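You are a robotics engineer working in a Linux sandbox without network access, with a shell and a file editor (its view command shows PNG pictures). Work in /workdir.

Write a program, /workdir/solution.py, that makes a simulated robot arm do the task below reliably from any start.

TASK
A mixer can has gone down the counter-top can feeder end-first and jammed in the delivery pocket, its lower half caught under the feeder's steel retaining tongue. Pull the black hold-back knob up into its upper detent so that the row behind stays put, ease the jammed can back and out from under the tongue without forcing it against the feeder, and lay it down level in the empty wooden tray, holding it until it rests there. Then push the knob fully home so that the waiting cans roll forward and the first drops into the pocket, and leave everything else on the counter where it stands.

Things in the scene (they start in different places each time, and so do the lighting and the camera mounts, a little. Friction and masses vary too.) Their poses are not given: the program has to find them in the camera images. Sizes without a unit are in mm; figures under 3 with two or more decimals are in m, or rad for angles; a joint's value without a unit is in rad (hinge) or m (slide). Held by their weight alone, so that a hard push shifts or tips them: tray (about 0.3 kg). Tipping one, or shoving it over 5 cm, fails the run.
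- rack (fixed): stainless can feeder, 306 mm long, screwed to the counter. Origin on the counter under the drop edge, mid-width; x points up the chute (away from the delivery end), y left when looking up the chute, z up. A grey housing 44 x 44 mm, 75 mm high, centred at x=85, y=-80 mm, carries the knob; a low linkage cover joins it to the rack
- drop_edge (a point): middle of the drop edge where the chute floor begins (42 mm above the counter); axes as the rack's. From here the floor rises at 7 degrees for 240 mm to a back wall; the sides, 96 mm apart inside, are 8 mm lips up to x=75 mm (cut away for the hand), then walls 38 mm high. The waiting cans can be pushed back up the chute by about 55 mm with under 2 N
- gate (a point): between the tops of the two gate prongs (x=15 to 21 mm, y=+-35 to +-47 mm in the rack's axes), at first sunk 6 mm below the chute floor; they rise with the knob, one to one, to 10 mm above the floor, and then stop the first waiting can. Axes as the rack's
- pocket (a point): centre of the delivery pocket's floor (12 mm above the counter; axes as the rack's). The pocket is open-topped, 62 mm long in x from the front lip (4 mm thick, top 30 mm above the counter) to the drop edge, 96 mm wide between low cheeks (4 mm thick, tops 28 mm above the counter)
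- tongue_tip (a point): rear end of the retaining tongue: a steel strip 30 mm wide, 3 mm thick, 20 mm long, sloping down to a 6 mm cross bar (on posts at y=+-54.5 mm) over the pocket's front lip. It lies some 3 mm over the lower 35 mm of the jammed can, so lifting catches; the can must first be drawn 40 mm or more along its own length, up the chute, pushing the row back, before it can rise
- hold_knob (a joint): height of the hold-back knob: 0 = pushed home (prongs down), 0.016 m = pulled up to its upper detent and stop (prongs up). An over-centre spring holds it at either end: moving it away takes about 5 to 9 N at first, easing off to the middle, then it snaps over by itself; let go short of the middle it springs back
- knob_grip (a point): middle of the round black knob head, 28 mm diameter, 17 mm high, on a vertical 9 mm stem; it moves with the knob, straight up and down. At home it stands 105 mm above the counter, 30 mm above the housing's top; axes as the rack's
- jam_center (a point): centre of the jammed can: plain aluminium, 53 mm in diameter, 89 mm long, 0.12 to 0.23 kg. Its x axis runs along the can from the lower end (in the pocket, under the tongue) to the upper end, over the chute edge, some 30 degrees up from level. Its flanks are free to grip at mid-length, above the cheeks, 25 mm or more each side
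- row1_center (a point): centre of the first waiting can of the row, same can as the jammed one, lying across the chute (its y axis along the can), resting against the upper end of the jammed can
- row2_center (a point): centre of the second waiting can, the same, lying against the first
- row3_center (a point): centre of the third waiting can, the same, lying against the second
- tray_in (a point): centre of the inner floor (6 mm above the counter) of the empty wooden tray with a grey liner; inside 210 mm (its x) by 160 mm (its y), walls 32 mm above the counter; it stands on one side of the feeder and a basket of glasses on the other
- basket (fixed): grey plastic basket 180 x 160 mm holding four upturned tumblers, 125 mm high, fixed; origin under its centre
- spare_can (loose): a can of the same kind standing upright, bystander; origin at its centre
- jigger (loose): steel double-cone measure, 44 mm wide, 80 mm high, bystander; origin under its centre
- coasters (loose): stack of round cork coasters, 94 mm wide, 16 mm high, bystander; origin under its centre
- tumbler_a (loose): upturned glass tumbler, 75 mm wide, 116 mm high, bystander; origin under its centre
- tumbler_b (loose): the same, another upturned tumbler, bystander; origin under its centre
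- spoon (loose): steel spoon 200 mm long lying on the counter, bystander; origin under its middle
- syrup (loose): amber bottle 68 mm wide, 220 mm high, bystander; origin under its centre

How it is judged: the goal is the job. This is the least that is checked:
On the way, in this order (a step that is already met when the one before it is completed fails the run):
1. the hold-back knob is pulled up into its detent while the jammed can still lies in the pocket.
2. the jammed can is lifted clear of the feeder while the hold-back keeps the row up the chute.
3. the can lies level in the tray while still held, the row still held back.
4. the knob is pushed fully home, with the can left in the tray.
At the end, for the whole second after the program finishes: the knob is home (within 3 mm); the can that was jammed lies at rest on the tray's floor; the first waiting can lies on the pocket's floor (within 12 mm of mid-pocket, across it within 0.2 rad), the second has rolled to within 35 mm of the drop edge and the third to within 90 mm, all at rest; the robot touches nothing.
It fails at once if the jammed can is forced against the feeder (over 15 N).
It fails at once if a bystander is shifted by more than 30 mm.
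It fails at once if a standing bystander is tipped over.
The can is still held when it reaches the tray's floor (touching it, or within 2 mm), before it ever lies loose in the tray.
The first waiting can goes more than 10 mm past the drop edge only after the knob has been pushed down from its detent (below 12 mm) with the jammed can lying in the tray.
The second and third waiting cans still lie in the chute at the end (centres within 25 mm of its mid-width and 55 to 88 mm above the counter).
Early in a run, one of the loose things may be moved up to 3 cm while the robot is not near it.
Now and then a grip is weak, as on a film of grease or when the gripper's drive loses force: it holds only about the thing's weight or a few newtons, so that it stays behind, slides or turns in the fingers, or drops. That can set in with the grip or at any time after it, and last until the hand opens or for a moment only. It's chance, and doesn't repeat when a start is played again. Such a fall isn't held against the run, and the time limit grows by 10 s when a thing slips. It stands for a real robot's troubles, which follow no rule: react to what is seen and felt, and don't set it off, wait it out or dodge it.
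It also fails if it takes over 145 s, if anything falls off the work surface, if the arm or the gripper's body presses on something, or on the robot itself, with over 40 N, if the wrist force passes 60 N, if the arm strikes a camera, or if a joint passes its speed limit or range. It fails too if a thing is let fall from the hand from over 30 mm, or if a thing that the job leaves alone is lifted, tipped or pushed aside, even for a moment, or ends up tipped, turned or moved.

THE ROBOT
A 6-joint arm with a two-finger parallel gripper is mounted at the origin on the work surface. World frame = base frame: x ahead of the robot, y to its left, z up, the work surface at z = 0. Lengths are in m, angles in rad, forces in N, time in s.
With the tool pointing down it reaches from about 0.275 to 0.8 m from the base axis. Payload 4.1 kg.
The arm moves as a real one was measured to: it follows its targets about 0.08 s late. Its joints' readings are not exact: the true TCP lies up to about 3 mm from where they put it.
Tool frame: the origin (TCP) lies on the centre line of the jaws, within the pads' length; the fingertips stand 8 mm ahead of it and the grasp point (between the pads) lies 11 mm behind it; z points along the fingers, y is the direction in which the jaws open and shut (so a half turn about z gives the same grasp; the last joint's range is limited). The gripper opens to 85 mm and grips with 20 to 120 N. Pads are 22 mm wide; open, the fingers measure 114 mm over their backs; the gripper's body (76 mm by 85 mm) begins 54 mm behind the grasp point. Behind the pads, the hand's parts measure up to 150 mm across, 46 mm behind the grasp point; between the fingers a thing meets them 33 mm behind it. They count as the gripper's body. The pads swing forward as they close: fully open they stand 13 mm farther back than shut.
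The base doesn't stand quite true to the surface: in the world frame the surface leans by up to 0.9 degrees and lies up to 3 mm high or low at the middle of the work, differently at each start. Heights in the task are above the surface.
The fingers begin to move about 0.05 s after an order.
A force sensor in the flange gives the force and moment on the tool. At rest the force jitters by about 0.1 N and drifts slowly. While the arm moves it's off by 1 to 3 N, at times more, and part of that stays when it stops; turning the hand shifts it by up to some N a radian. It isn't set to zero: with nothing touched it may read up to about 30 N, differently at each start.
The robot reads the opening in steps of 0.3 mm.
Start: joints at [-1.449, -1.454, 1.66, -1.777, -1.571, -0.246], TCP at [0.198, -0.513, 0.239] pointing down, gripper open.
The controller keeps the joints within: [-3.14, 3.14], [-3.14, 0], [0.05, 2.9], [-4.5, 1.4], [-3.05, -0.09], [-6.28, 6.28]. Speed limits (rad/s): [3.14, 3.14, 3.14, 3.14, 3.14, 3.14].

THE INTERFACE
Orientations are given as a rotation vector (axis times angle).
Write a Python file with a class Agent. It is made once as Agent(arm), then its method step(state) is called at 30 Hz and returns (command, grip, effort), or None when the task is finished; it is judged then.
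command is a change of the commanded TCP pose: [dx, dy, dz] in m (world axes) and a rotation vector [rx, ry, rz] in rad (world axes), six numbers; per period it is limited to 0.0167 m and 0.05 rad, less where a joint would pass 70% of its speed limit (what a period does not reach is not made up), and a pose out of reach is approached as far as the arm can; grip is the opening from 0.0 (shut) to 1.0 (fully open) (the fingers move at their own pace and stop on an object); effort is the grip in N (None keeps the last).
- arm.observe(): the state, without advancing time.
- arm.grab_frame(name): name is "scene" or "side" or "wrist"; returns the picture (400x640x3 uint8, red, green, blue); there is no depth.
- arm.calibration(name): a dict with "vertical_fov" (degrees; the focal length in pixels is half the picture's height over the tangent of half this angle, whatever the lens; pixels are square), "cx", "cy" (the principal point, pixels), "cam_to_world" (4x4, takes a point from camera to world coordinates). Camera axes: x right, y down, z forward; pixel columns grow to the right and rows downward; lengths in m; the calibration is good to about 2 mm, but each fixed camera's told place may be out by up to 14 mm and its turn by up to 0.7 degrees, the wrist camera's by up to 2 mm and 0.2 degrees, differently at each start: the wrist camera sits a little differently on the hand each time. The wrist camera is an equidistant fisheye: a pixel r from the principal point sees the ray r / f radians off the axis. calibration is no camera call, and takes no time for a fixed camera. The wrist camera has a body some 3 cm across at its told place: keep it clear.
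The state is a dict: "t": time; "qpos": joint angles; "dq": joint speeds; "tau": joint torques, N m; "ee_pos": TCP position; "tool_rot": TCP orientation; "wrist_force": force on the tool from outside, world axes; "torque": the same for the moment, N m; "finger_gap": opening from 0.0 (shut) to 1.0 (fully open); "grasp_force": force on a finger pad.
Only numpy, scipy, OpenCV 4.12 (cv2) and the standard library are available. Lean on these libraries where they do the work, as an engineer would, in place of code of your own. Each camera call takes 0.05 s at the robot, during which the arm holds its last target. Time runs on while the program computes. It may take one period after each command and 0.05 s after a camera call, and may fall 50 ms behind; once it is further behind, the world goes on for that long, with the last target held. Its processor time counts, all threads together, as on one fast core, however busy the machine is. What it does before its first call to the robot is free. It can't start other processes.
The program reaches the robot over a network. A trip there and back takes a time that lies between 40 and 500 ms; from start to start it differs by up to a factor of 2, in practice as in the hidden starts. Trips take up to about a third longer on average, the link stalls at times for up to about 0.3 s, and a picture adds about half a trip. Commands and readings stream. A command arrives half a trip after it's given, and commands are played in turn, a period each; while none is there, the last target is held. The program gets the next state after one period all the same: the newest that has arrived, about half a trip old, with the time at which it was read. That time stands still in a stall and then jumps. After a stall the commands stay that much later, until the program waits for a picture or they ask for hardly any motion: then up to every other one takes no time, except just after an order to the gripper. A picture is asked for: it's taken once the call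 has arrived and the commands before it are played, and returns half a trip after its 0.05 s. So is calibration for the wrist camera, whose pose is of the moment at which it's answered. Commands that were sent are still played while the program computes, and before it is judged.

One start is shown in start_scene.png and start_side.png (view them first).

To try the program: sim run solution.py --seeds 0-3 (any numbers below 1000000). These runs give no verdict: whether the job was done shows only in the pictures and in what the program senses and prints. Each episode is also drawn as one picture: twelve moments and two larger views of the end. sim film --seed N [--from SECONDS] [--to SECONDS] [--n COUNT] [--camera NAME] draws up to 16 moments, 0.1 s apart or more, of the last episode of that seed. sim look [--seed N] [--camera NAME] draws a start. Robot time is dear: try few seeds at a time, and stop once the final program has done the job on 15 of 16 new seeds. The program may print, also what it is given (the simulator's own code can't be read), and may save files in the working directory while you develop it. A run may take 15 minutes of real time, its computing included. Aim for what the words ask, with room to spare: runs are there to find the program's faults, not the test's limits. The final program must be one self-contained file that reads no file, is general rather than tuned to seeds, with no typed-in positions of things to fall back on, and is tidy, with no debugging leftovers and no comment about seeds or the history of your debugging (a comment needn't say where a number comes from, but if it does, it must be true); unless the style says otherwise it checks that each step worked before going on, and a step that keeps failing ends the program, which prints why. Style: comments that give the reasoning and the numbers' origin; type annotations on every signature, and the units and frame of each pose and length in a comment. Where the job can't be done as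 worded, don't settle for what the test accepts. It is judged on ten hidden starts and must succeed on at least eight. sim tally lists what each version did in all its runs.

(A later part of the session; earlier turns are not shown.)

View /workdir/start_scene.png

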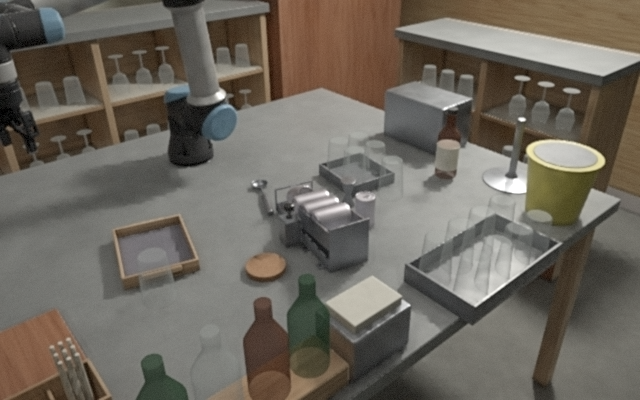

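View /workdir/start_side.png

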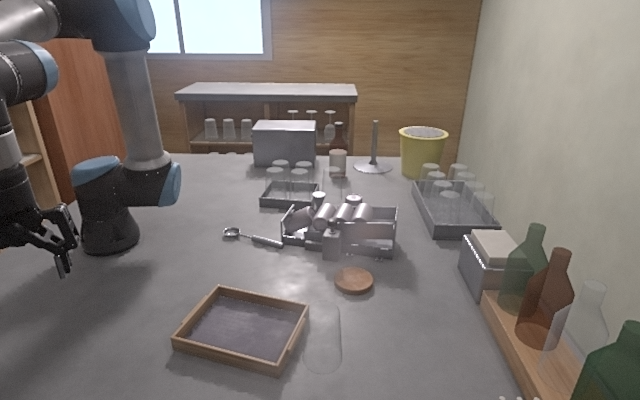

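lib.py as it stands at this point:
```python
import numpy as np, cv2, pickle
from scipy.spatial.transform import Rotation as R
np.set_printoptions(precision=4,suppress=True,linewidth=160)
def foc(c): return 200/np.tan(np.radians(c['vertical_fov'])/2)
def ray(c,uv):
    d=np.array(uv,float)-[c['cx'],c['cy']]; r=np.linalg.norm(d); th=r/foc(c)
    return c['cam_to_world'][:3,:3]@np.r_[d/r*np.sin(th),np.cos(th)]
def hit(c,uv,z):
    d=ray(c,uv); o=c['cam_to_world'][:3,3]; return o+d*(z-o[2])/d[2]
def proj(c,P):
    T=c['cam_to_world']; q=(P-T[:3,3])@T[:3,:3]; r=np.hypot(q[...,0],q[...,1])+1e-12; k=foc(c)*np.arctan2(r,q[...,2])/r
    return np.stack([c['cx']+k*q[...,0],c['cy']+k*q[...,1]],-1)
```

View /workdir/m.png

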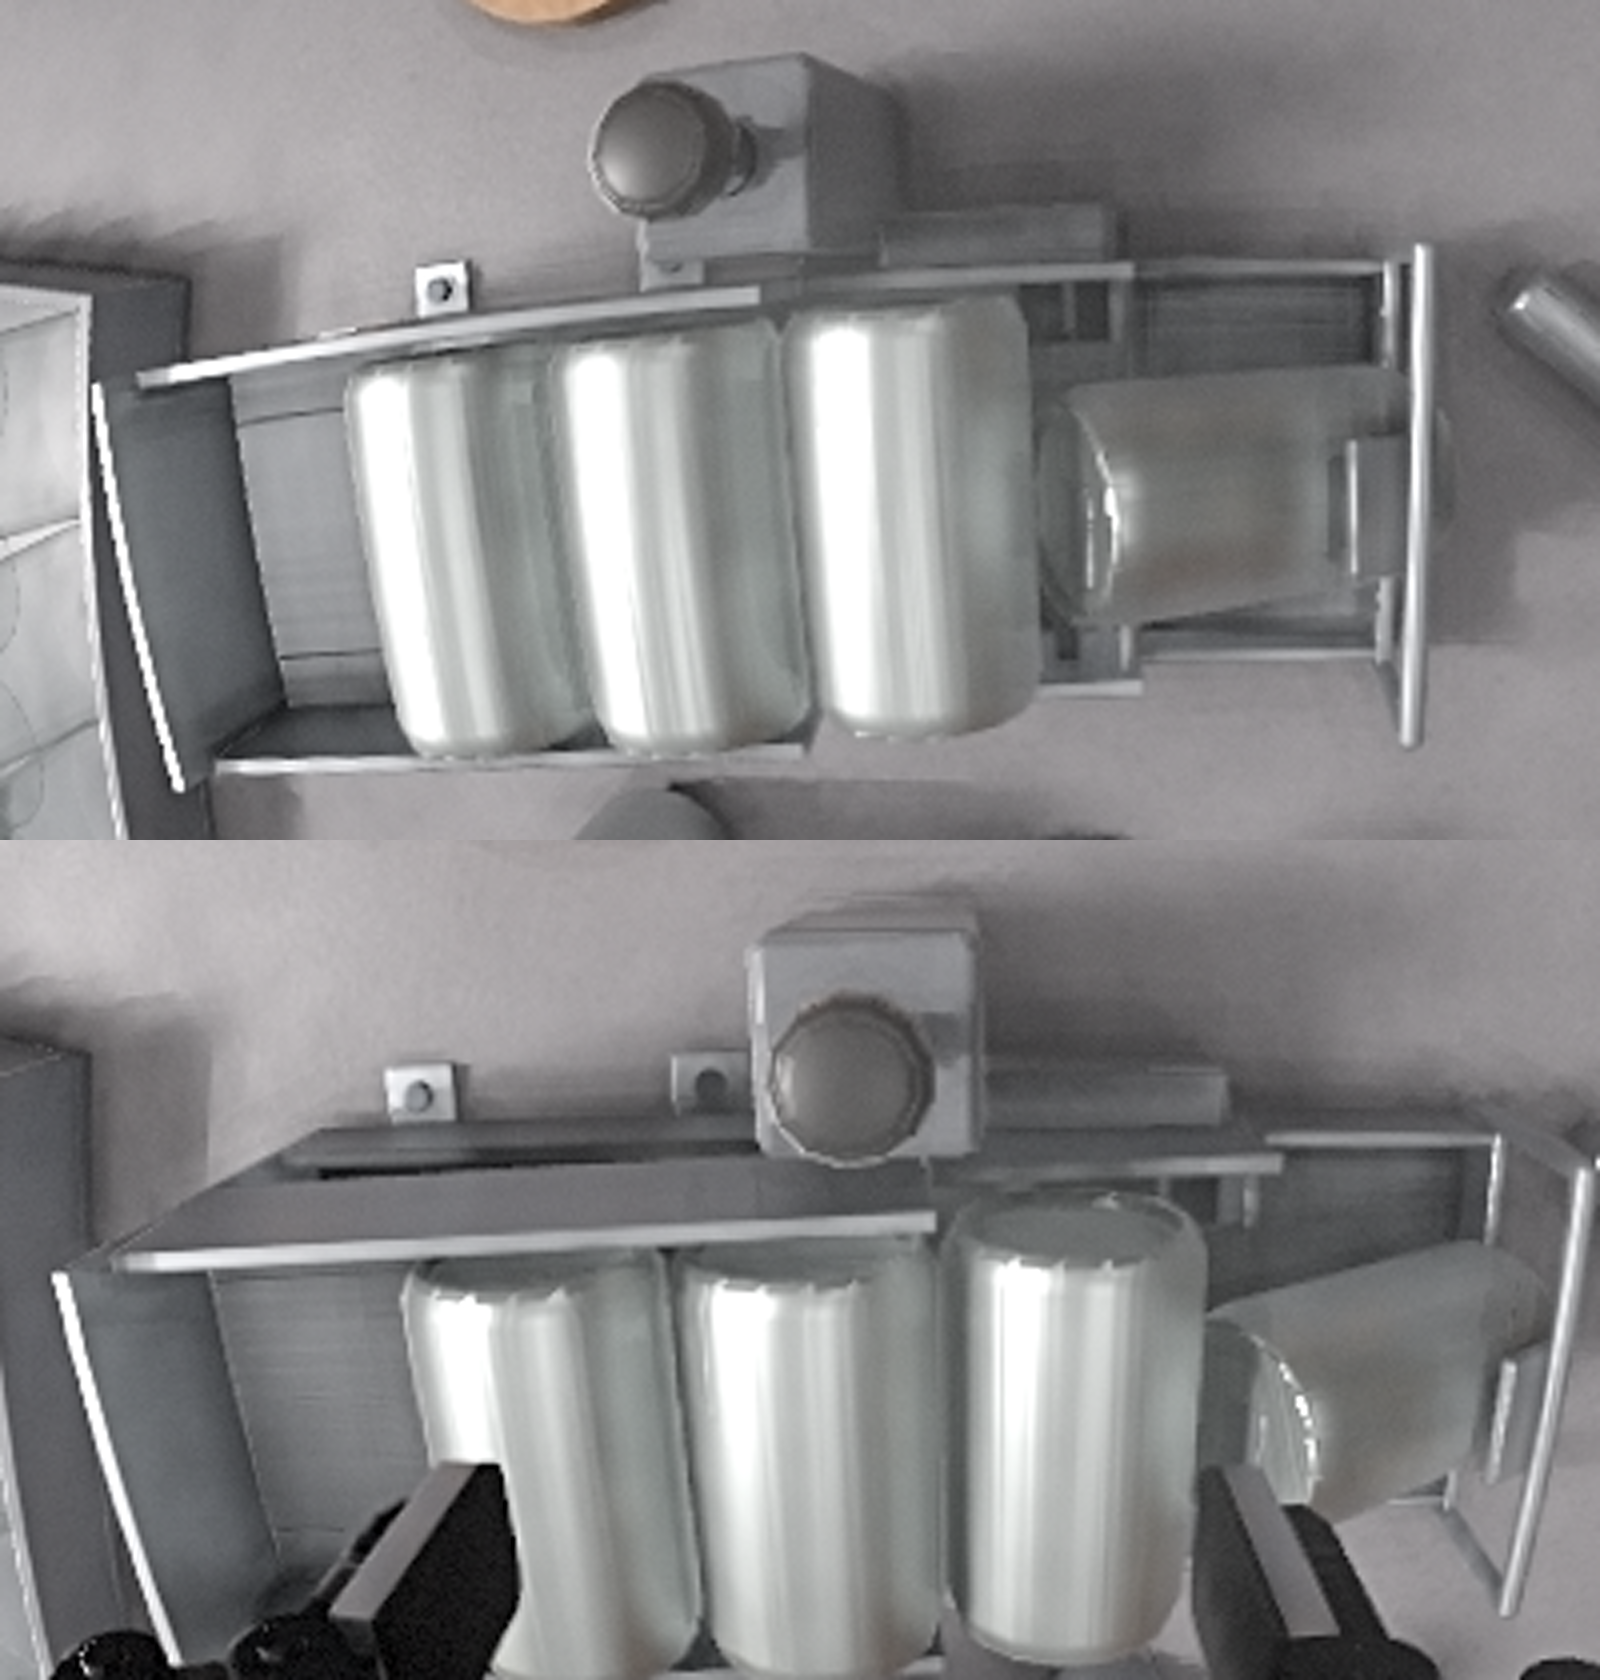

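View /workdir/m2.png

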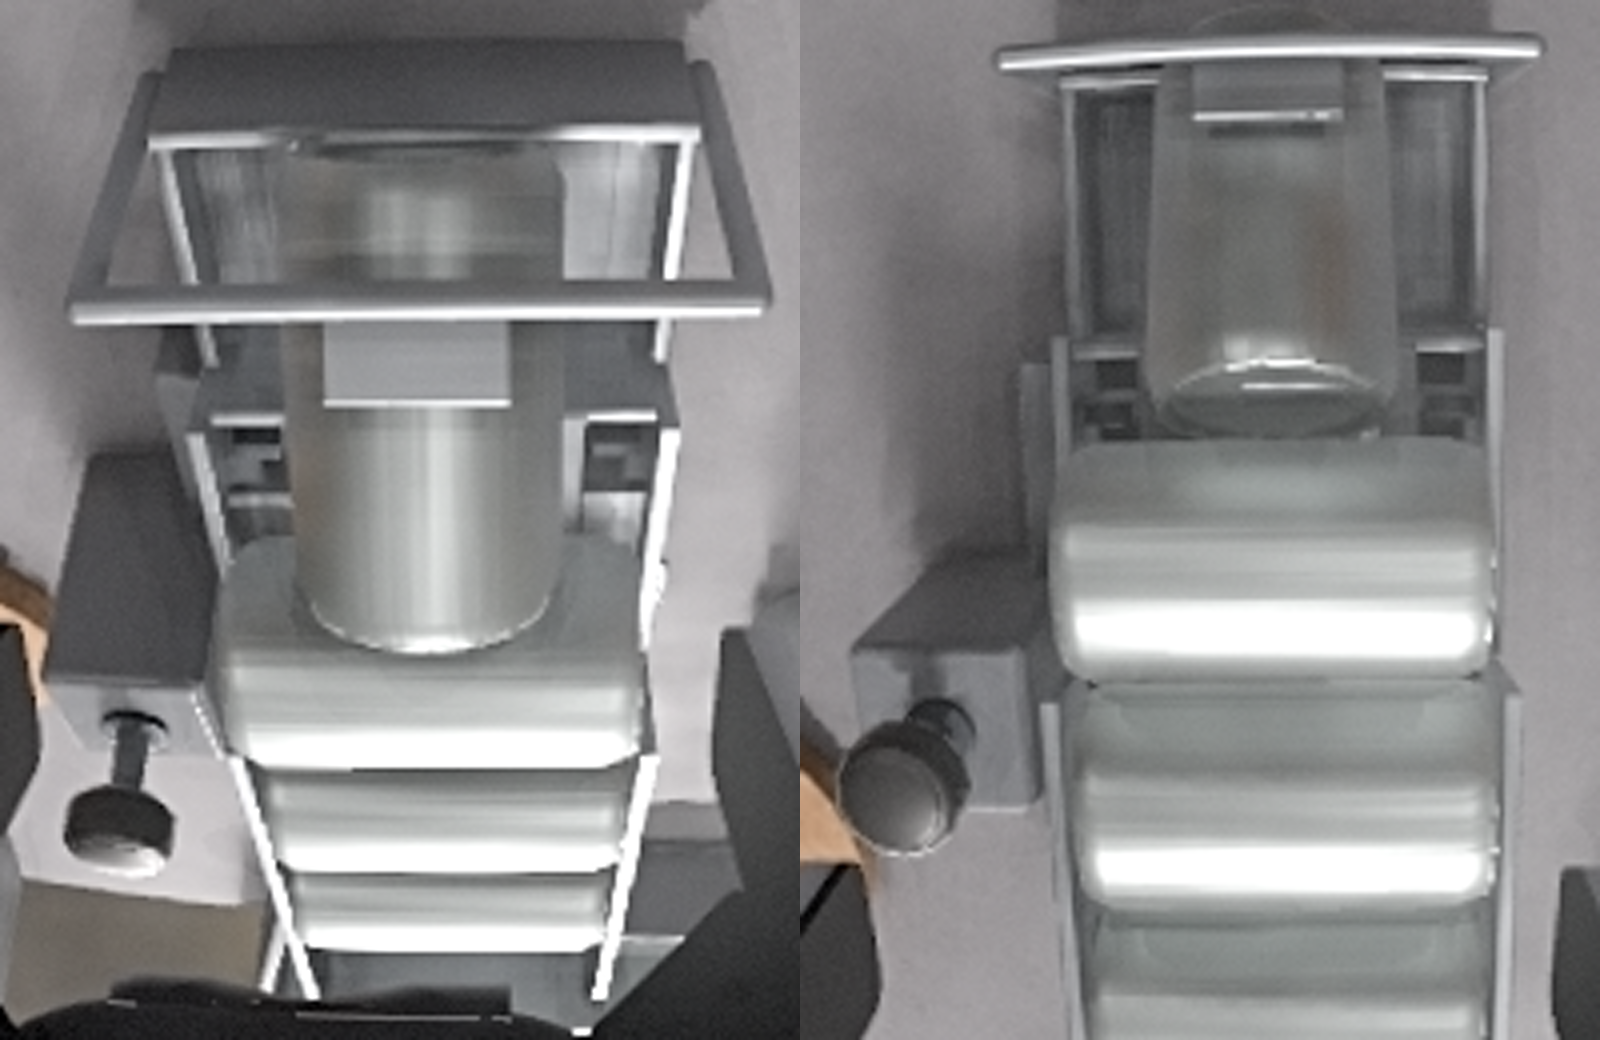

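```bash
cd /workdir; cat > tri.py <<'E'
from lib import *
from scipy.optimize import least_squares
r=pickle.load(open('d/ex1.pk','rb'))
obs={0:((20,40),dict(barR=(1424,248),barL=(1410,742),wRf=(760,295),wRb=(138,381),wLf=(803,750),wLb=(216,767),bR=(97,385),bL=(180,790),lR=(1133,270),lL=(1142,687),tR=(1352,441),tL=(1356,573),k=(648,152),tab2=(442,288))),
1:((80,100),dict(barR=(1588,330),barL=(1505,772),wRf=(935,381),wRb=(112,424),bR=(59,434),lR=(1283,322),tR=(1508,521),tL=(1492,640),k=(850,252),tab2=(420,253))),
5:((200,100),dict(barR=(72,308),barL=(768,298),tR=(325,404),tL=(510,403),lR=(195,433),lL=(670,430),wRf=(237,757),wLf=(648,757),wLb=(600,998),wRb=(312,998))),
3:((190,40),dict(barR=(198,60),barL=(744,45),tR=(395,116),tL=(541,115),lR=(260,338),lL=(696,329),wRf=(249,705),wLf=(712,695),k=(95,800)))}
P={}
for n in obs[0][1]:
    o=[(r[v][2],np.array(a)+(np.array(d[n])+.5)/4-.5) for v,(a,d) in obs.items() if n in d]
    if len(o)<2: continue
    s=least_squares(lambda p:np.concatenate([proj(c,p)-u for c,u in o]),[.6,.05,.05]); P[n]=s.x; print(n,s.x,np.abs(s.fun).max())
a=.1222;fl=lambda x,h:[x*np.cos(a)-h*np.sin(a),42+x*np.sin(a)+h*np.cos(a)]
M={'wRf':(75,-50,89),'wLf':(75,50,89),'lR':(0,-50,50),'lL':(0,50,50),'k':(85,-80,113.5),'wRb':(235,-50,109),'wLb':(235,50,109)}
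A=np.array([M[k] for k in M])/1e3;B=np.array([P[k] for k in M])
Rr,_=R.align_vectors(B-B.mean(0),A-A.mean(0)); t=B.mean(0)-Rr.apply(A.mean(0)); print(Rr.as_rotvec(),t)
for n in P: print(n,Rr.inv().apply(P[n]-t)*1e3)
E
python3 tri.py
```

```text
barR [ 0.5318 -0.016   0.0771] 1.8223170262214126
barL [0.5078 0.0936 0.0761] 0.8078005597637912
wRf [0.6645 0.0195 0.0904] 0.7787848922952207
wRb [0.8252 0.0549 0.1092] 1.1805428124818036
wLf [0.6429 0.1163 0.0906] 0.8696409770966795
wLb [0.8041 0.1526 0.1084] 0.4729982909316277
bR [0.8316 0.0552 0.1193] 0.31216912053213264
lR [0.591  0.0029 0.0511] 1.085671209759198
lL [0.5699 0.1008 0.0508] 0.9017806958395909
tR [0.5389 0.0273 0.0836] 1.404608112031326
tL [0.5322 0.0557 0.0839] 0.5973946361158369
k [ 0.6827 -0.0063  0.1156] 1.128047523193004
tab2 [0.8004 0.039  0.0028] 0.2038584680805542
[-0.0082  0.0088  0.2166] [0.5814 0.0517 0.0018]
barR [-63.7141 -55.9608  74.2706]
barL [-63.5899  56.2176  74.072 ]
wRf [ 73.3981 -49.899   88.9026]
wRb [237.7296 -50.0186 109.3267]
wLf [73.0595 49.2438 89.7828]
wLb [238.1077  49.9068 109.2517]
bR [243.9721 -51.1534 119.4373]
lR [ -1.5464 -50.0615  48.9266]
lL [-1.1547 50.0701 49.2835]
tR [-47.5388 -15.2991  81.2066]
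tL [-47.9847  13.9351  81.7226]
k [ 85.4063 -79.2416 114.0261]
tab2 [211.1958 -59.44     2.5342]
```

```bash
cd /workdir; cat > vis.py <<'E'
from __future__ import annotations

from dataclasses import dataclass
from typing import Any, Callable, Generator, Optional

import cv2
import numpy as np
from scipy.optimize import least_squares, minimize
from scipy.spatial.transform import Rotation

Array = np.ndarray
MM = 1e-3
UP = np.array([0.0, 0.0, 1.0])

CAN_RADIUS, CAN_HALF = 26.5 * MM, 44.5 * MM
CHUTE_SLOPE = np.radians(7.0)
JAM_PITCH = np.radians(30.2)
JAM_AXIS = np.array([np.cos(JAM_PITCH), 0.0, np.sin(JAM_PITCH)])
JAM_CENTRE = np.array([-26.3, 0.0, 57.2]) * MM
KNOB = np.array([85.0, -80.0, 105.0]) * MM


def unit(v: Array) -> Array:
    return v / (np.linalg.norm(v, axis=-1, keepdims=True) + 1e-12)


@dataclass(frozen=True)
class Pose:
    rot: Array
    pos: Array

    def __call__(self, points: Array) -> Array:
        return np.asarray(points) @ self.rot.T + self.pos

    def __matmul__(self, other: Pose) -> Pose:
        return Pose(self.rot @ other.rot, self(other.pos))

    def inv(self) -> Pose:
        return Pose(self.rot.T, -self.rot.T @ self.pos)

    def shifted(self, offset: Array) -> Pose:
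        return Pose(self.rot, self.pos + offset)

    @property
    def yaw(self) -> float:
        return float(np.arctan2(self.rot[1, 0], self.rot[0, 0]))


def pose_of(pos: Array, rotvec: Array) -> Pose:
    return Pose(Rotation.from_rotvec(np.array(rotvec, float)).as_matrix(), np.array(pos, float))


class View:
    def __init__(self, rgb: Array, tool: Pose, mount: Pose, lens: dict, gap: float) -> None:
        self.rgb, self.tool, self.mount, self.gap = rgb, tool, mount, gap
        self.focal = rgb.shape[0] / 2 / np.tan(np.radians(lens["vertical_fov"]) / 2)
        self.centre = np.array([lens["cx"], lens["cy"]])
        lab = cv2.cvtColor(rgb.astype(np.float32) / 255, cv2.COLOR_RGB2Lab)
        self.grey = cv2.GaussianBlur(lab[..., 0] * 2.55, (0, 0), 0.7)
        self.wood = cv2.GaussianBlur(lab[..., 2] * 4, (0, 0), 0.7)

    @property
    def camera(self) -> Pose:
        return self.tool @ self.mount

    def project(self, points: Array, mount: Optional[Pose] = None) -> Array:
        q = (self.tool @ (mount or self.mount)).inv()(points)
        r = np.hypot(q[..., 0], q[..., 1]) + 1e-9
        return self.centre + q[..., :2] * (self.focal * np.arctan2(r, q[..., 2]) / r)[..., None]

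    def sees(self, points: Array) -> Array:
        uv = self.project(points)
        inside = np.all((uv > 4) & (uv < np.array(self.grey.shape[::-1]) - 5), axis=-1)
        p, eye = self.tool.inv()(points), self.mount.pos
        for face in (0.013, -0.013):
            s = (face - eye[0]) / np.minimum(p[..., 0] - eye[0], -1e-9)
            y, z = (eye[i] + s * (p[..., i] - eye[i]) for i in (1, 2))
            tip = 0.012 - 0.013 * (self.gap / 0.085) ** 2
            finger = (z < tip) & (np.abs(y) > self.gap / 2 - 0.003) & (np.abs(y) < self.gap / 2 + 0.016)
            links = (z < tip - 0.028) & (np.abs(y) > self.gap / 2 - 0.015) & (np.abs(y) < 0.09)
            palm = (z < -0.05) & (np.abs(y) < 0.09)
            inside &= ~((s < 1) & (finger | links | palm))
        return inside


def sample(image: Array, uv: Array) -> Array:
    flat = uv.reshape(-1, uv.shape[-2], 2).astype(np.float32)
    out = cv2.remap(image, flat, None, cv2.INTER_LINEAR, borderMode=cv2.BORDER_REPLICATE)
    return out.reshape(uv.shape[:-1] + image.shape[2:])


def edge_field(image: Array, floor: float) -> Array:
    gx = cv2.Sobel(image, cv2.CV_32F, 1, 0, scale=1 / 8)
    gy = cv2.Sobel(image, cv2.CV_32F, 0, 1, scale=1 / 8)
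    return np.dstack([gx * gx - gy * gy, 2 * gx * gy]) / (gx * gx + gy * gy + floor**2)[..., None]


@dataclass(frozen=True)
class Lines:
    mid: Array
    along: Array
    half_width: Array


def make_lines(spec: list, piece: float = 12.0) -> Lines:
    mid, along, half = [], [], []
    for a, b, width in spec:
        a, b = np.array(a, float), np.array(b, float)
        n = max(1, round(np.linalg.norm(b - a) / piece))
        for i in range(n):
            mid.append(a + (b - a) * (i + 0.5) / n)
            along.append((b - a) / n)
            half.append(width / 2)
    return Lines(np.array(mid) * MM, np.array(along) * MM, np.array(half) * MM)


def outline(x: float, y: float, half_x: float, half_y: float, z: float, trim: float, width: float = 0.0) -> list:
    return [((x - half_x + trim, y + s * half_y, z), (x + half_x - trim, y + s * half_y, z), width) for s in (-1, 1)] + \
           [((x + s * half_x, y - half_y + trim, z), (x + s * half_x, y + half_y - trim, z), width) for s in (-1, 1)]


RACK_LINES = make_lines(
    [((75, y, 89.2), (236, y, 109), 3.6) for y in (-49.8, 49.8)]
    + [((0, y, 49.8), (70, y, 58.4), 3.6) for y in (-49.8, 49.8)]
    + [((-60, y, 28), (-6, y, 28), 3.6) for y in (-50, 50)]
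    + [((-64, -48, 30), (-64, 48, 30), 3.6), ((243, -48, 119), (243, 48, 119), 3.6),
       ((-64, -54, 74), (-64, 54, 74), 5.5)]
    + outline(85, -80, 22, 22, 74.5, 4))
TRAY_LINES = make_lines(outline(0, 0, 109, 84, 32, 8, 8.0), 16.0)


def in_can(points: Array, centre: Array, axis: Array, margin: float = 0.0) -> Array:
    d = points - centre
    along = d @ axis
    return (np.abs(along) < CAN_HALF + margin) & (np.sum(d * d, -1) - along**2 < (CAN_RADIUS + margin) ** 2)


def row_centre(x: float) -> Array:
    return np.array([x, 0.0, 0.042 + x * np.tan(CHUTE_SLOPE) + CAN_RADIUS / np.cos(CHUTE_SLOPE)])


def rack_hides(points: Array, eye: Array) -> Array:
    ray = points[:, None] + unit(eye - points)[:, None] * np.arange(4, 130, 5)[:, None] * MM
    solid = in_can(ray, JAM_CENTRE, JAM_AXIS, 2 * MM)
    for i in range(3):
        solid |= in_can(ray, row_centre((46 + 52.6 * i) * MM), np.array([0.0, 1.0, 0.0]), 1 * MM)
    off = ray - KNOB
    solid |= (np.abs(off[..., :2]).max(-1) < 0.022) & (ray[..., 2] < 0.075)
    solid |= (np.hypot(off[..., 0], off[..., 1]) < 0.016) & (np.abs(off[..., 2]) < 0.011)
    return solid.any(1)


def search_plane(view: View, image: Array, lines: Lines, yaws: Array, low: Array, high: Array,
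                 floor: float) -> tuple[Pose, float]:
    cell = 3 * MM
    pad = int(np.linalg.norm(lines.mid[:, :2], axis=1).max() / cell) + 2
    nx, ny = ((high - low) / cell).astype(int) + 1
    xs = low[0] + ((np.arange(2 * (nx + 2 * pad)) - 0.5) / 2 - pad) * cell
    ys = low[1] + ((np.arange(2 * (ny + 2 * pad)) - 0.5) / 2 - pad) * cell
    grid = np.dstack(np.meshgrid(xs, ys))
    levels = np.round(lines.mid[:, 2] / 0.012).astype(int)
    fields = {}
    for level in np.unique(levels):
        plane = np.dstack([grid, np.full(grid.shape[:2], lines.mid[levels == level, 2].mean())])
        field = edge_field(sample(image, view.project(plane)), floor)
        field = cv2.GaussianBlur(field, (0, 0), 1.5)
        field = cv2.resize(field, None, fx=0.5, fy=0.5, interpolation=cv2.INTER_AREA)
        fields[level] = field * view.sees(plane[::2, ::2])[..., None]
    best = (-np.inf, None)
    for yaw in yaws:
        turn = pose_of(np.zeros(3), yaw * UP)
        cells = np.round(turn(lines.mid)[:, :2] / cell).astype(int) + pad
        normal = 2 * (np.arctan2(lines.along[:, 1], lines.along[:, 0]) + yaw + np.pi / 2)
        total = np.zeros((ny, nx, 2), np.float32)
        for (i, j), level, angle in zip(cells, levels, normal):
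            total += fields[level][j:j + ny, i:i + nx] * np.float32([np.cos(angle), np.sin(angle)])
        _, score, _, at = cv2.minMaxLoc(total.sum(2) / len(cells))
        if score > best[0]:
            best = (score, turn.shifted(np.r_[low + np.array(at) * cell, 0.0]))
    return best[1], best[0]


def match_lines(view: View, image: Array, lines: Lines, pose: Pose, reach: float,
                hides: Optional[Callable]) -> tuple[Array, Array, Array, int]:
    mid = pose(lines.mid)
    along = lines.along @ pose.rot.T
    seen = view.sees(mid - along / 2) & view.sees(mid + along / 2)
    if hides:
        seen &= ~hides(lines.mid, pose.inv()(view.camera.pos))
    if not seen.any():
        return np.zeros((0, 3)), np.zeros((0, 2)), np.zeros((0, 2)), 0
    mid, along = mid[seen], along[seen]
    uv = view.project(mid[:, None] + along[:, None] * np.linspace(-0.4, 0.4, 5)[:, None])
    normal = unit(uv[:, -1] - uv[:, 0]) @ np.array([[0.0, 1.0], [-1.0, 0.0]])
    side = unit(np.cross(along, UP)) * lines.half_width[seen, None]
    half = np.abs(np.sum((view.project(mid + side) - uv[:, 2]) * normal, 1))[:, None]
    offsets = np.arange(-reach, reach + 0.01, 0.25)

    def level(at: Array) -> Array:
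        return sample(image, uv[:, :, None] + (at[..., None] * normal[:, None])[:, None]).mean(1)

    rise = level(offsets - half + 0.8) - level(offsets - half - 0.8)
    fall = level(offsets + half - 0.8) - level(offsets + half + 0.8)
    strength = np.where(half > 0, np.sqrt(np.maximum(rise, 0) * np.maximum(fall, 0)), np.abs(rise))
    pick = np.argmax(strength * np.exp(-0.5 * (offsets / reach) ** 2), 1)
    good = (strength[np.arange(len(pick)), pick] > 4) & (pick > 0) & (pick < len(offsets) - 1)
    found = uv[:, 2] + offsets[pick, None] * normal
    return lines.mid[seen][good], found[good], normal[good], int(seen.sum())


def fit_lines(views: list[View], channel: str, lines: Lines, guess: Pose, hides: Optional[Callable],
              free_mount: bool) -> tuple[Pose, Pose, float]:
    sigma = np.array([0.05, 0.05, 0.005, 0.008, 0.008, 0.3] + [0.0012] * 3 + [0.003] * 3)
    level = pose_of(np.r_[guess.pos[:2], 0.0], guess.yaw * UP)
    ...
E
```

```bash
cd /workdir; python3 - <<'E'
s=open('vis.py').read()
i=s.index("def fit_lines")
s=s[:i]+'''def fit_lines(views: list[View], channel: str, lines: Lines, guess: Pose, hides: Optional[Callable],
              free_mount: bool) -> tuple[Pose, Pose, float]:
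    sigma = np.array([0.05, 0.05, 0.005, 0.008, 0.008, 0.3] + ([0.0012] * 3 + [0.003] * 3) * free_mount)
    told = views[0].mount

    def unpack(x: Array) -> tuple[Pose, Pose]:
        p = x * sigma
        thing = pose_of(np.r_[guess.pos[:2] + p[:2], p[2]], np.r_[p[3:5], 0.0]) \\
            @ pose_of(np.zeros(3), (guess.yaw + p[5]) * UP)
        return thing, told @ pose_of(p[6:9], p[9:]) if free_mount else told

    def residuals(x: Array, matches: list, softness: float) -> Array:
        thing, mount = unpack(x)
        miss = np.concatenate([np.sum((v.project(thing(p), mount) - uv) * n, 1) for v, (p, uv, n, _) in matches])
        return np.r_[np.sign(miss) * np.sqrt(np.log1p((miss / softness) ** 2)), x]

    x = np.zeros(len(sigma))
    x[2] = guess.pos[2] / sigma[2]
    for reach in (8.0, 5.0, 3.0, 2.5):
        thing, mount = unpack(x)
        matches = [(v, match_lines(v.remounted(mount), getattr(v, channel), lines, thing, reach, hides)) for v in views]
        x = least_squares(residuals, x, args=(matches, reach / 3), max_nfev=12).x
    agree = np.sum(np.abs(residuals(x, matches, 1.0)[:-len(x)]) < np.sqrt(np.log(2)))
    return *unpack(x), agree / max(1, sum(m[3] for _, m in matches))
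'''
s=s.replace('''    @property
    def camera''','''    def remounted(self, mount: Pose) -> View:
        other = copy(self)
        other.mount = mount
        return other

    @property
    def camera''').replace("from dataclasses","from copy import copy\nfrom dataclasses")
open('vis.py','w').write(s)
E
cat > dv.py <<'E'
import pickle,time
from vis import *
np.set_printoptions(precision=4,suppress=True,linewidth=160)
def mk(r):
    n,im,c,st=r; T=pose_of(st['ee_pos'],st['tool_rot']); M=c['cam_to_world']
    return View(im,T,T.inv()@Pose(M[:3,:3],M[:3,3]),c,st['finger_gap']*.085)
def draw(v,items,k=2):
    im=cv2.resize(v.rgb[...,::-1],None,fx=k,fy=k,interpolation=cv2.INTER_CUBIC)
    for P,col in items:
        for p,s in zip(v.project(P),v.sees(P)):
            cv2.circle(im,tuple(np.round(((p+.5)*k-.5)*8).astype(int).tolist()),10,col if s else (255,0,0),-1,cv2.LINE_AA,3)
    return im
def tile(I,n,name='m.png'):
    I=list(I)+[np.zeros_like(I[0])]*(-len(I)%n)
    cv2.imwrite(name,np.vstack([np.hstack(I[i:i+n]) for i in range(0,len(I),n)]))
E
cat > t1.py <<'E'
from dv import *
V=[mk(r) for r in pickle.load(open('d/ex1.pk','rb'))]
V0=[mk(r) for r in pickle.load(open('d/ex0.pk','rb'))[2:]]
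for v in [V0[2],V[7],V[3]]:
    t=time.time();p,s=search_plane(v,v.grey,RACK_LINES,np.radians(np.arange(-60,61,2.5)),np.array([.35,-.25]),np.array([.75,.25]),4.);print(p.pos,p.yaw,s,time.time()-t)
for idx in [[7],[7,0],[7,0,5],[0,3,6,8],range(9)]:
    t=time.time();q,m,a=fit_lines([V[i] for i in idx],'grey',RACK_LINES,p,rack_hides,True);print(q.pos,Rotation.from_matrix(q.rot).as_rotvec(),q(KNOB),q(JAM_CENTRE),(m.pos-V[0].mount.pos)*1e3,a,time.time()-t)
v=V0[1]
tp,s=search_plane(v,v.wood,TRAY_LINES,np.radians(np.arange(-90,90,4)),np.array([.25,-.55]),np.array([.75,.55]),4.);print(tp.pos,tp.yaw,s)
tq,_,a=fit_lines([v.remounted(m),V0[0].remounted(m)],'wood',TRAY_LINES,tp,None,False);print(tq.pos,tq.yaw,a)
tile([draw(x.remounted(m),[(q(RACK_LINES.mid),(0,0,255)),(tq(TRAY_LINES.mid),(0,255,0))],1.5) for x in [V[0],V[5],V[6],V0[1]]],2)
E
python3 t1.py
```

View /workdir/m.png

```text
[0.584 0.05  0.   ] 0.21816615649929116 0.5380678176879883 3.5136685371398926
[0.584 0.053 0.   ] 0.21816615649929116 0.42904937267303467 3.9490294456481934
[0.581 0.05  0.   ] 0.21816615649929116 0.3863216042518616 3.873073101043701
[0.5839 0.0518 0.0025] [-0.0002 -0.0033  0.2186] [ 0.6839 -0.0079  0.1078] [0.5581 0.0461 0.0596] [ 0.0024 -0.0037  0.1485] 0.8085106382978723 0.18345189094543457
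[0.5823 0.0515 0.0019] [-0.0026  0.007   0.2181] [ 0.6833 -0.0078  0.1064] [0.557  0.046  0.0593] [0.2987 0.5765 0.1138] 0.8782608695652174 0.2267296314239502
[0.582  0.0521 0.0015] [-0.0008  0.0125  0.2192] [ 0.6836 -0.0073  0.1054] [0.557  0.0465 0.059 ] [0.2564 0.2885 1.0289] 0.8734177215189873 0.33573126792907715
[0.5819 0.0521 0.0017] [-0.0021  0.0081  0.2197] [ 0.6831 -0.0072  0.1061] [0.5567 0.0465 0.0591] [-0.0394  0.0465  0.0994] 0.9032258064516129 0.375152587890625
[0.5819 0.052  0.0012] [-0.0036  0.0135  0.2225] [ 0.6838 -0.0067  0.1052] [0.557  0.0465 0.0588] [ 0.0505 -0.0737  1.5045] 0.8789346246973365 0.6381981372833252
[ 0.505 -0.328  0.   ] 0.3141592653589793 0.6924976110458374
[ 0.4991 -0.3258 -0.0062] 0.2812251825595955 0.8588235294117647
```

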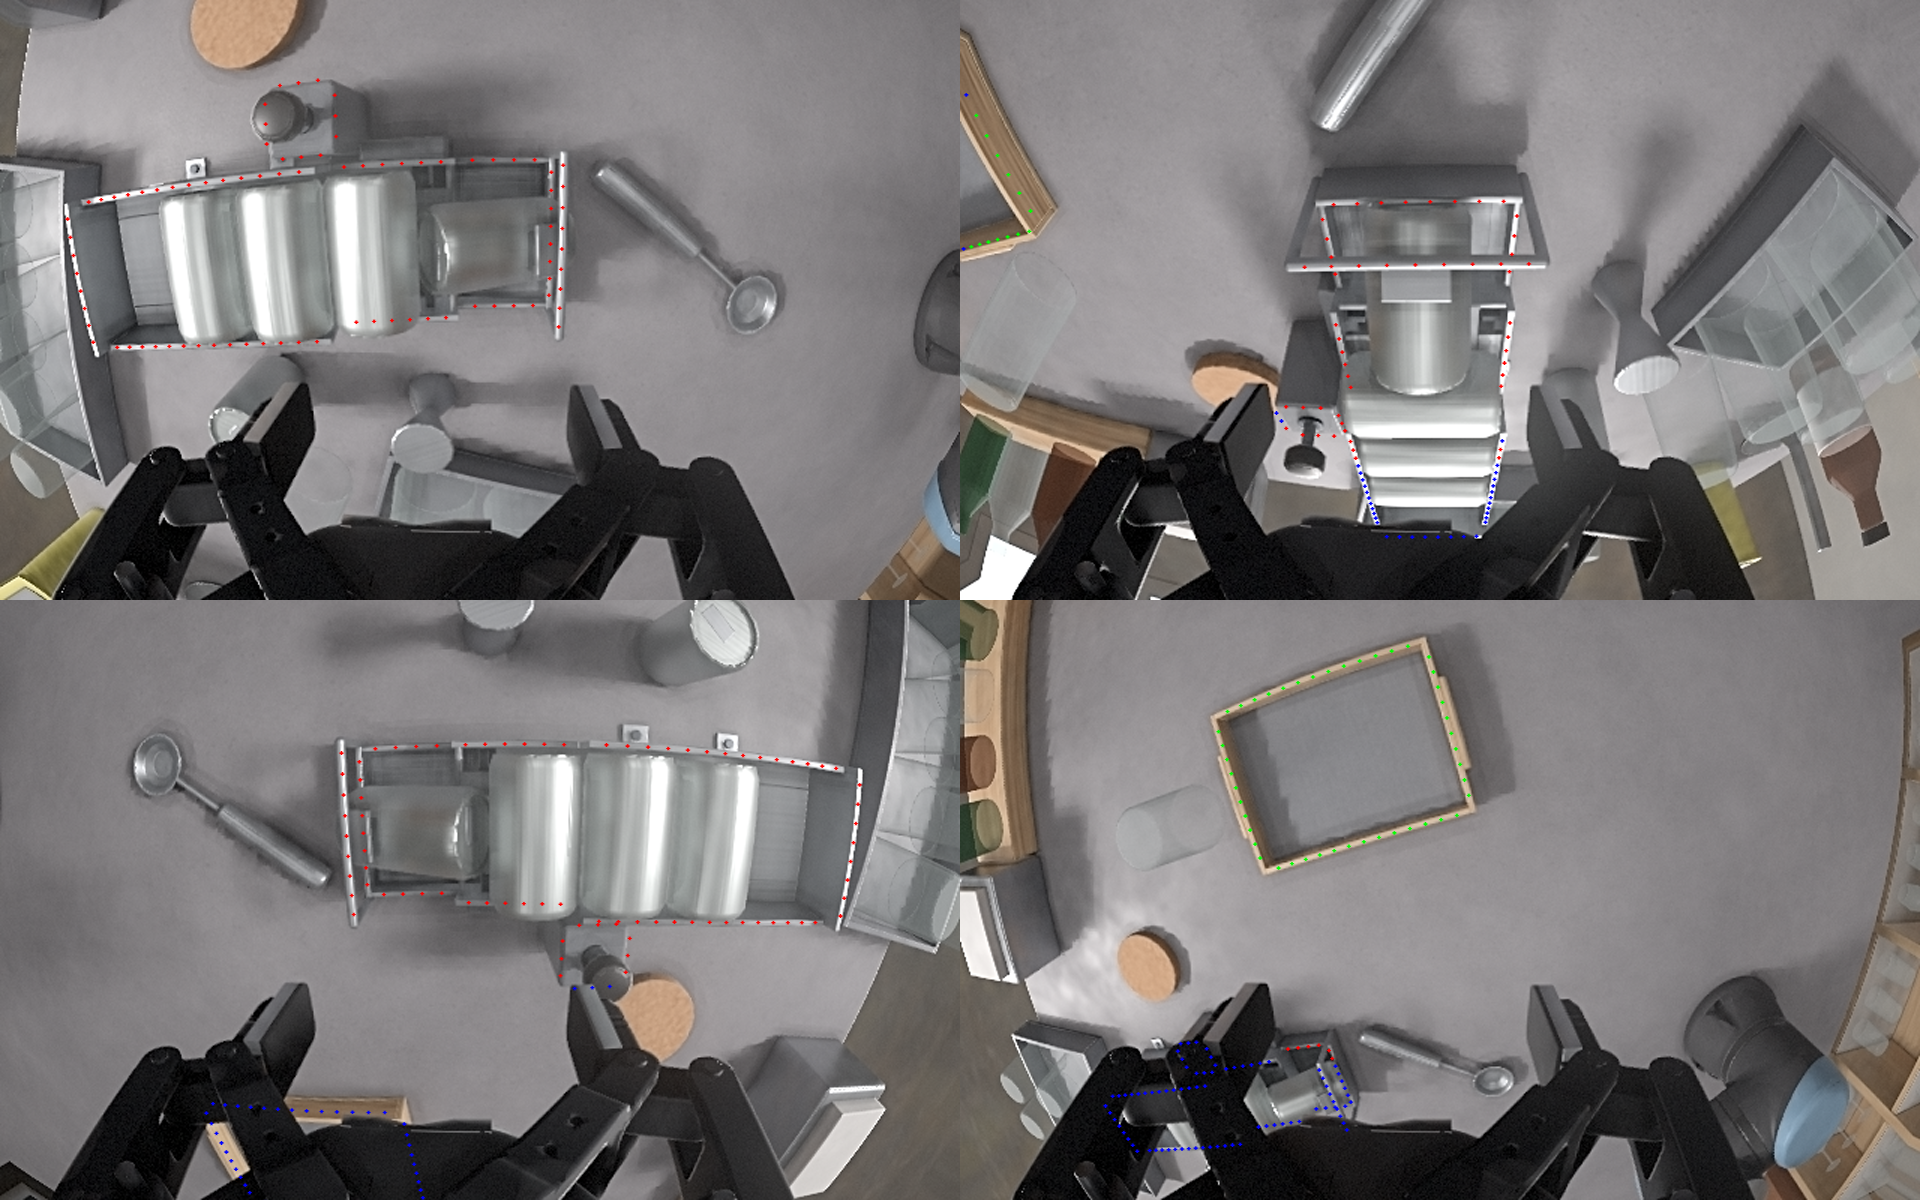

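```bash
cd /workdir; python3 - <<'E'
s=open('vis.py').read()
s=s.replace("fields[level] = field * view.sees(plane[::2, ::2])[..., None]","fields[level] = cv2.split(field * view.sees(plane[::2, ::2])[..., None])")
s=s.replace("np.zeros((ny, nx, 2), np.float32)","np.zeros((ny, nx), np.float32)")
s=s.replace("            total += fields[level][j:j + ny, i:i + nx] * np.float32([np.cos(angle), np.sin(angle)])\n","            for part, weight in zip(fields[level], (np.cos(angle), np.sin(angle))):\n                cv2.scaleAdd(part[j:j + ny, i:i + nx], weight, total, total)\n").replace("total.sum(2) /","total /")
s=s.replace("self.grey = cv2.GaussianBlur(lab[..., 0] * 2.55, (0, 0), 0.7)","self.grey = cv2.GaussianBlur(lab[..., 0] * 2.55, (0, 0), 0.7)\n        self.red = cv2.GaussianBlur(rgb[..., 0].astype(np.float32), (0, 0), 0.7)")
open('vis.py','w').write(s)
E
python3 t1.py | head -3
cat > nom.py <<'E'

import pickle,time,os
np.set_printoptions(precision=4,suppress=True,linewidth=160)
def down(yaw,lean=0.): return Rotation.from_euler('ZYX',[yaw,lean,np.pi]).as_matrix()
class Agent:
    def __init__(s,arm):
        s.arm=arm; s.st=arm.observe(); s.T=pose_of(s.st['ee_pos'],s.st['tool_rot']); s.g=s.run(); s.grip=1.; s.eff=40.
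        s.log=[]; s.pics=[]; s.tag=''; s.info={}
    def step(s,st):
        s.st=st
        goal=next(s.g,None)
        if goal is None:
            pickle.dump((s.log,s.pics,s.info),open('d/nom_%d.pk'%(abs(st['wrist_force'][0]*0)+s.info['rack'].pos[0]*1e4),'wb')); return None
        c=np.r_[goal.pos-s.T.pos,Rotation.from_matrix(goal.rot@s.T.rot.T).as_rotvec()]; s.T=goal
        s.log.append((s.tag,dict(st),goal.pos,goal.rot))
        return c,s.grip,s.eff
    def move(s,goal,v=.25,w=1.):
        a=s.T; turn=goal.yaw%(2*np.pi)-a.yaw%(2*np.pi)
        rest=Rotation.from_matrix(a.rot.T@pose_of([0,0,0],-turn*UP).rot@goal.rot).as_rotvec()
        d=np.linalg.norm(goal.pos-a.pos); ang=np.hypot(turn,np.linalg.norm(rest))
        n=int(30*max(1.5*d/v,1.5*ang/w,np.sqrt(6*d/1.),.2))+1
        for i in range(1,n+1):
            u=i/n; u=u*u*(3-2*u)
            yield Pose(pose_of([0,0,0],u*turn*UP).rot@a.rot@pose_of([0,0,0],u*rest).rot,a.pos+u*(goal.pos-a.pos))
    def hold(s,t):
        for i in range(int(t*30)): yield s.T
    def sync(s,t=.2):
        yield from s.hold(t); s.arm.calibration('wrist'); s.st=s.arm.observe()
    def look(s,name):
        yield from s.hold(.3)
        im=s.arm.grab_frame('wrist'); s.st=st=s.arm.observe()
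        T=pose_of(st['ee_pos'],st['tool_rot'])
        s.pics.append((name,im,s.cal,st,s.mount.rot,s.mount.pos))
        print(name,round(st['t'],1),'err',(T.pos-s.T.pos)*1e3,'gap',round(st['finger_gap']*85,1),round(st['grasp_force'],1),st['wrist_force'])
        return View(im,T,s.mount,s.cal,st['finger_gap']*.085)
    def fingers(s,g,e):
        s.grip=g/.085; s.eff=e
        yield from s.sync(.6)
    def creep(s,goal,v,limit,lead=.002):
        a=s.T; d=np.linalg.norm(goal-a.pos); u=(goal-a.pos)/d; f0=np.array(s.st['wrist_force']); x=0; p0=np.array(s.st['ee_pos'])
        for i in range(int(30*d/v*4)+60):
            if np.linalg.norm(s.st['wrist_force']-f0)>limit: print('stop',s.tag,x,s.st['wrist_force']-f0); return True
            if x>=d: return False
            x=min(d,x+v/30,max(x,(s.st['ee_pos']-p0)@u+lead)); yield a.shifted(u*x)
    def run(s):
        s.cal=s.arm.calibration('wrist'); M=s.cal['cam_to_world']; told=s.mount=s.T.inv()@Pose(M[:3,:3],M[:3,3])
        yield from s.move(Pose(down(np.pi),np.array([.6,0,.38])),.35,1.2)
        v0=yield from s.look('survey')
        rack,sc=search_plane(v0,v0.grey,RACK_LINES,np.radians(np.arange(-60,61,2.5)),np.array([.35,-.25]),np.array([.75,.25]),4.)
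        tray,st=search_plane(v0,v0.wood,TRAY_LINES,np.radians(np.arange(-90,90,4)),np.array([.25,-.55]),np.array([.75,.55]),4.)
        print(rack.pos,rack.yaw,sc,tray.pos,tray.yaw,st)
        yield from s.move(rack@Pose(down(np.pi),np.array([.05,0,.19]))); v1=yield from s.look('r1')
        yield from s.move(rack@Pose(down(-np.pi/2),np.array([.06,.02,.19]))); v2=yield from s.look('r2')
        rack,s.mount,a=fit_lines([v0,v1,v2],'grey',RACK_LINES,rack,rack_hides,True); print(rack.pos,Rotation.from_matrix(rack.rot).as_rotvec(),a,s.mount.pos-told.pos)
        s.info.update(rack=rack)
        K=lambda h:rack@Pose(down(-np.pi/2),KNOB+h*UP)
        s.grip=.7
        yield from s.move(K(.05)); yield from s.look('k0')
        s.tag='kdown'; yield from s.move(K(-.002),.08)
        s.tag='kgrip'; yield from s.fingers(0,30); yield from s.look('kgrip')
        s.tag='kpull'; yield from s.creep(K(.0135).pos,.015,25,.005); yield from s.look('kup')
        s.tag='kopen'; yield from s.fingers(.06,30); s.grip=1.
        s.tag='';yield from s.move(K(.07),.1); yield from s.look('k1')
        G=rack@Pose(down(np.pi,JAM_PITCH),JAM_CENTRE+JAM_AXIS*.002); G=G.shifted(G.rot[:,2]*.003)
        yield from s.move(G.shifted(-G.rot[:,2]*.10+.02*UP)); yield from s.look('pre')
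        yield from s.move(G.shifted(-G.rot[:,2]*.05)); yield from s.look('pre2')
        s.tag='gdown'; yield from s.move(G,.06); yield from s.look('at')
        s.tag='ggrip'; yield from s.fingers(0,30); yield from s.look('grip')
        ax=rack.rot@JAM_AXIS
        s.tag='draw'; yield from s.creep(G.pos+ax*.006-G.rot[:,2]*.001,.006,10)
        r=yield from s.creep(G.pos+ax*.045-G.rot[:,2]*.0015,.012,10,.005); yield from s.look('drawn')
        if r: return
        s.tag='lift'; r=yield from s.creep(s.T.pos+UP*.055,.02,10,.008); yield from s.look('lifted')
        if r: return
        s.tag='level'; yield from s.move(Pose(down(rack.yaw+np.pi),np.r_[s.T.pos[:2],.175]),.1); yield from s.look('level')
        yaw=tray.yaw+np.pi/2*np.round((np.arctan2(tray.pos[1],tray.pos[0])+np.pi-tray.yaw)/(np.pi/2))
        s.tag='carry'; yield from s.move(Pose(down(yaw),tray.pos+.175*UP)); v3=yield from s.look('tray')
        tray,_,a=fit_lines([v0.remounted(s.mount),v3],'red',TRAY_LINES,tray,None,False); print('tray',tray.pos,a); s.info.update(tray=tray)
        s.tag='lower'; yield from s.move(Pose(down(yaw),tray.pos+.042*UP),.12); yield from s.look('low')
        s.tag='touch'; yield from s.creep(tray.pos+.018*UP,.005,4,.0015); yield from s.look('touched'); print('touch z',s.st['ee_pos'][2]-tray.pos[2])
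        s.tag='release'; yield from s.fingers(.085,20)
        s.tag=''; yield from s.move(Pose(down(yaw),tray.pos+.18*UP),.15); yield from s.look('laid')
        s.grip=0
        yield from s.move(K(.08)); yield from s.move(K(.016+.0085+.008+.006),.1); yield from s.sync()
        s.tag='push'; yield from s.creep(K(.0165+.003).pos,.015,20,.005); yield from s.sync()
        s.tag='seat'; yield from s.creep(K(.0165-.003).pos,.004,6,.0015); yield from s.sync(); print('seat',rack.inv()(s.st['ee_pos']))
        s.tag=''; yield from s.move(K(.07),.1); s.grip=1.; yield from s.hold(.6); yield from s.look('k2')
        yield from s.move(rack@Pose(down(-np.pi/2),np.array([.03,.02,.19]))); yield from s.look('end')
E
sed -i "s/s.info.update(rack=rack)/s.info.update(rack=(rack.rot,rack.pos))/; s/s.info.update(tray=tray)/s.info.update(tray=(tray.rot,tray.pos))/; s/s.info\['rack'\].pos\[0\]/s.info['rack'][1][0]/" nom.py
cat vis.py nom.py > dev.py; sim run dev.py --seeds 1; ls d
```

```text
[0.584 0.05  0.   ] 0.21816615649929116 0.5380678772926331 1.2869126796722412
[0.584 0.053 0.   ] 0.21816615649929116 0.42904940247535706 1.1630399227142334
[0.581 0.05  0.   ] 0.21816615649929116 0.3863216042518616 1.1257004737854004
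seed 1: ran (74.45 s, 0.97 s of it while the program computed)
  peaks (forces smoothed over 0.04 s; joint_speed as a share of its limit): {'wrist_N': 20.2, 'joint_speed': 0.55}
  printed:
    survey 4.0 err [-0.003  -0.0046 -0.0049] gap 85.1 0.0 [-5.6418 -6.6423 -4.4527]
    [0.584 0.05  0.   ] 0.21816615649929116 0.5096566677093506 [ 0.493 -0.337  0.   ] 0.3141592653589793 0.6987499594688416
    r1 7.1 err [-0.0021 -0.0015 -0.0045] gap 85.1 0.0 [-4.6957 -7.411  -3.462 ]
    r2 10.4 err [-0.0028  0.0025 -0.002 ] gap 85.1 0.0 [ 0.91   -9.377  -3.9547]
    [0.5819 0.052  0.0016] [-0.0027  0.0058  0.2179] 0.877906976744186 [ 0.0002 -0.0002  0.0001]
    k0 12.2 err [-0.0038 -0.0038 -0.0043] gap 59.4 0.0 [ 0.9062 -9.1146 -3.6227]
    kgrip 15.3 err [0.3447 0.0759 0.2313] gap 26.7 33.4 [ 5.1124 -8.0911 -3.9731]
    kup 18.1 err [0.4173 0.1157 0.5775] gap 26.7 33.8 [ 3.468  -7.651  -0.3285]
    k1 20.9 err [-0.0026 -0.0037 -0.0067] gap 85.1 0.0 [ 1.1854 -9.1939 -4.3935]
    pre 24.4 err [-0.0018 -0.0015  0.0007] gap 85.1 0.0 [-5.2838 -7.6159 -6.5884]
    pre2 26.0 err [-0.005  -0.0022 -0.0047] gap 85.1 0.0 [-5.8711 -7.4556 -6.3127]
    at 28.2 err [-0.0054 -0.0036 -0.0058] gap 85.1 0.0 [-6.1071 -7.516  -6.1344]
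    grip 30.3 err [0.0274 0.0132 0.076 ] gap 51.9 26.6 [-7.0119 -7.4597 -4.9422]
    drawn 36.5 err [-0.2907  0.0042 -0.401 ] gap 51.4 32.9 [-8.6466 -7.7875 -8.3919]
    lifted 41.5 err [-0.1462  0.0354 -0.3106] gap 51.4 31.8 [-5.0538 -7.3753 -9.6874]
    level 43.2 err [-0.0949  0.0189 -0.2099] gap 51.4 32.0 [-4.7698 -7.1683 -6.3956]
    tray 46.7 err [-0.0752  0.0661 -0.2039] gap 51.4 32.0 [-3.6695 -1.6548 -5.5118]
    tray [ 0.5013 -0.3267  0.0011] 0.8235294117647058
    low 49.3 err [ 0.0725 -0.2402  0.2373] gap 51.4 35.0 [-3.295  -3.5833 -0.911 ]
    stop touch 0.010457761761660194 [-1.2818  1.3289  4.352 ]
    touched 54.1 err [ 0.3971 -0.5502  1.3367] gap 51.4 36.5 [-8.6672  1.121  15.9096]
    touch z 0.03287896770365321
    laid 57.5 err [-0.0047  0.0049  0.0039] gap 85.1 0.0 [-3.4715 -1.8133 -4.3734]
    stop seat 0.005862188514659883 [-2.6327  1.0173  6.9784]
    seat [ 0.0852 -0.0801  0.1199]
    k2 71.1 err [-0.0071  0.0054  0.0037] gap 85.1 0.0 [ 1.1855 -9.3395 -4.4034]
    end 73.0 err [-0.0118  0.0071 -0.0002] gap 85.1 0.0 [ 0.9295 -9.3235 -3.8713]
seed 1 drawn, picture: /workdir/pics/film_3_1.png
1 run
ex0.pk
ex1.pk
nom_5819.pk
```

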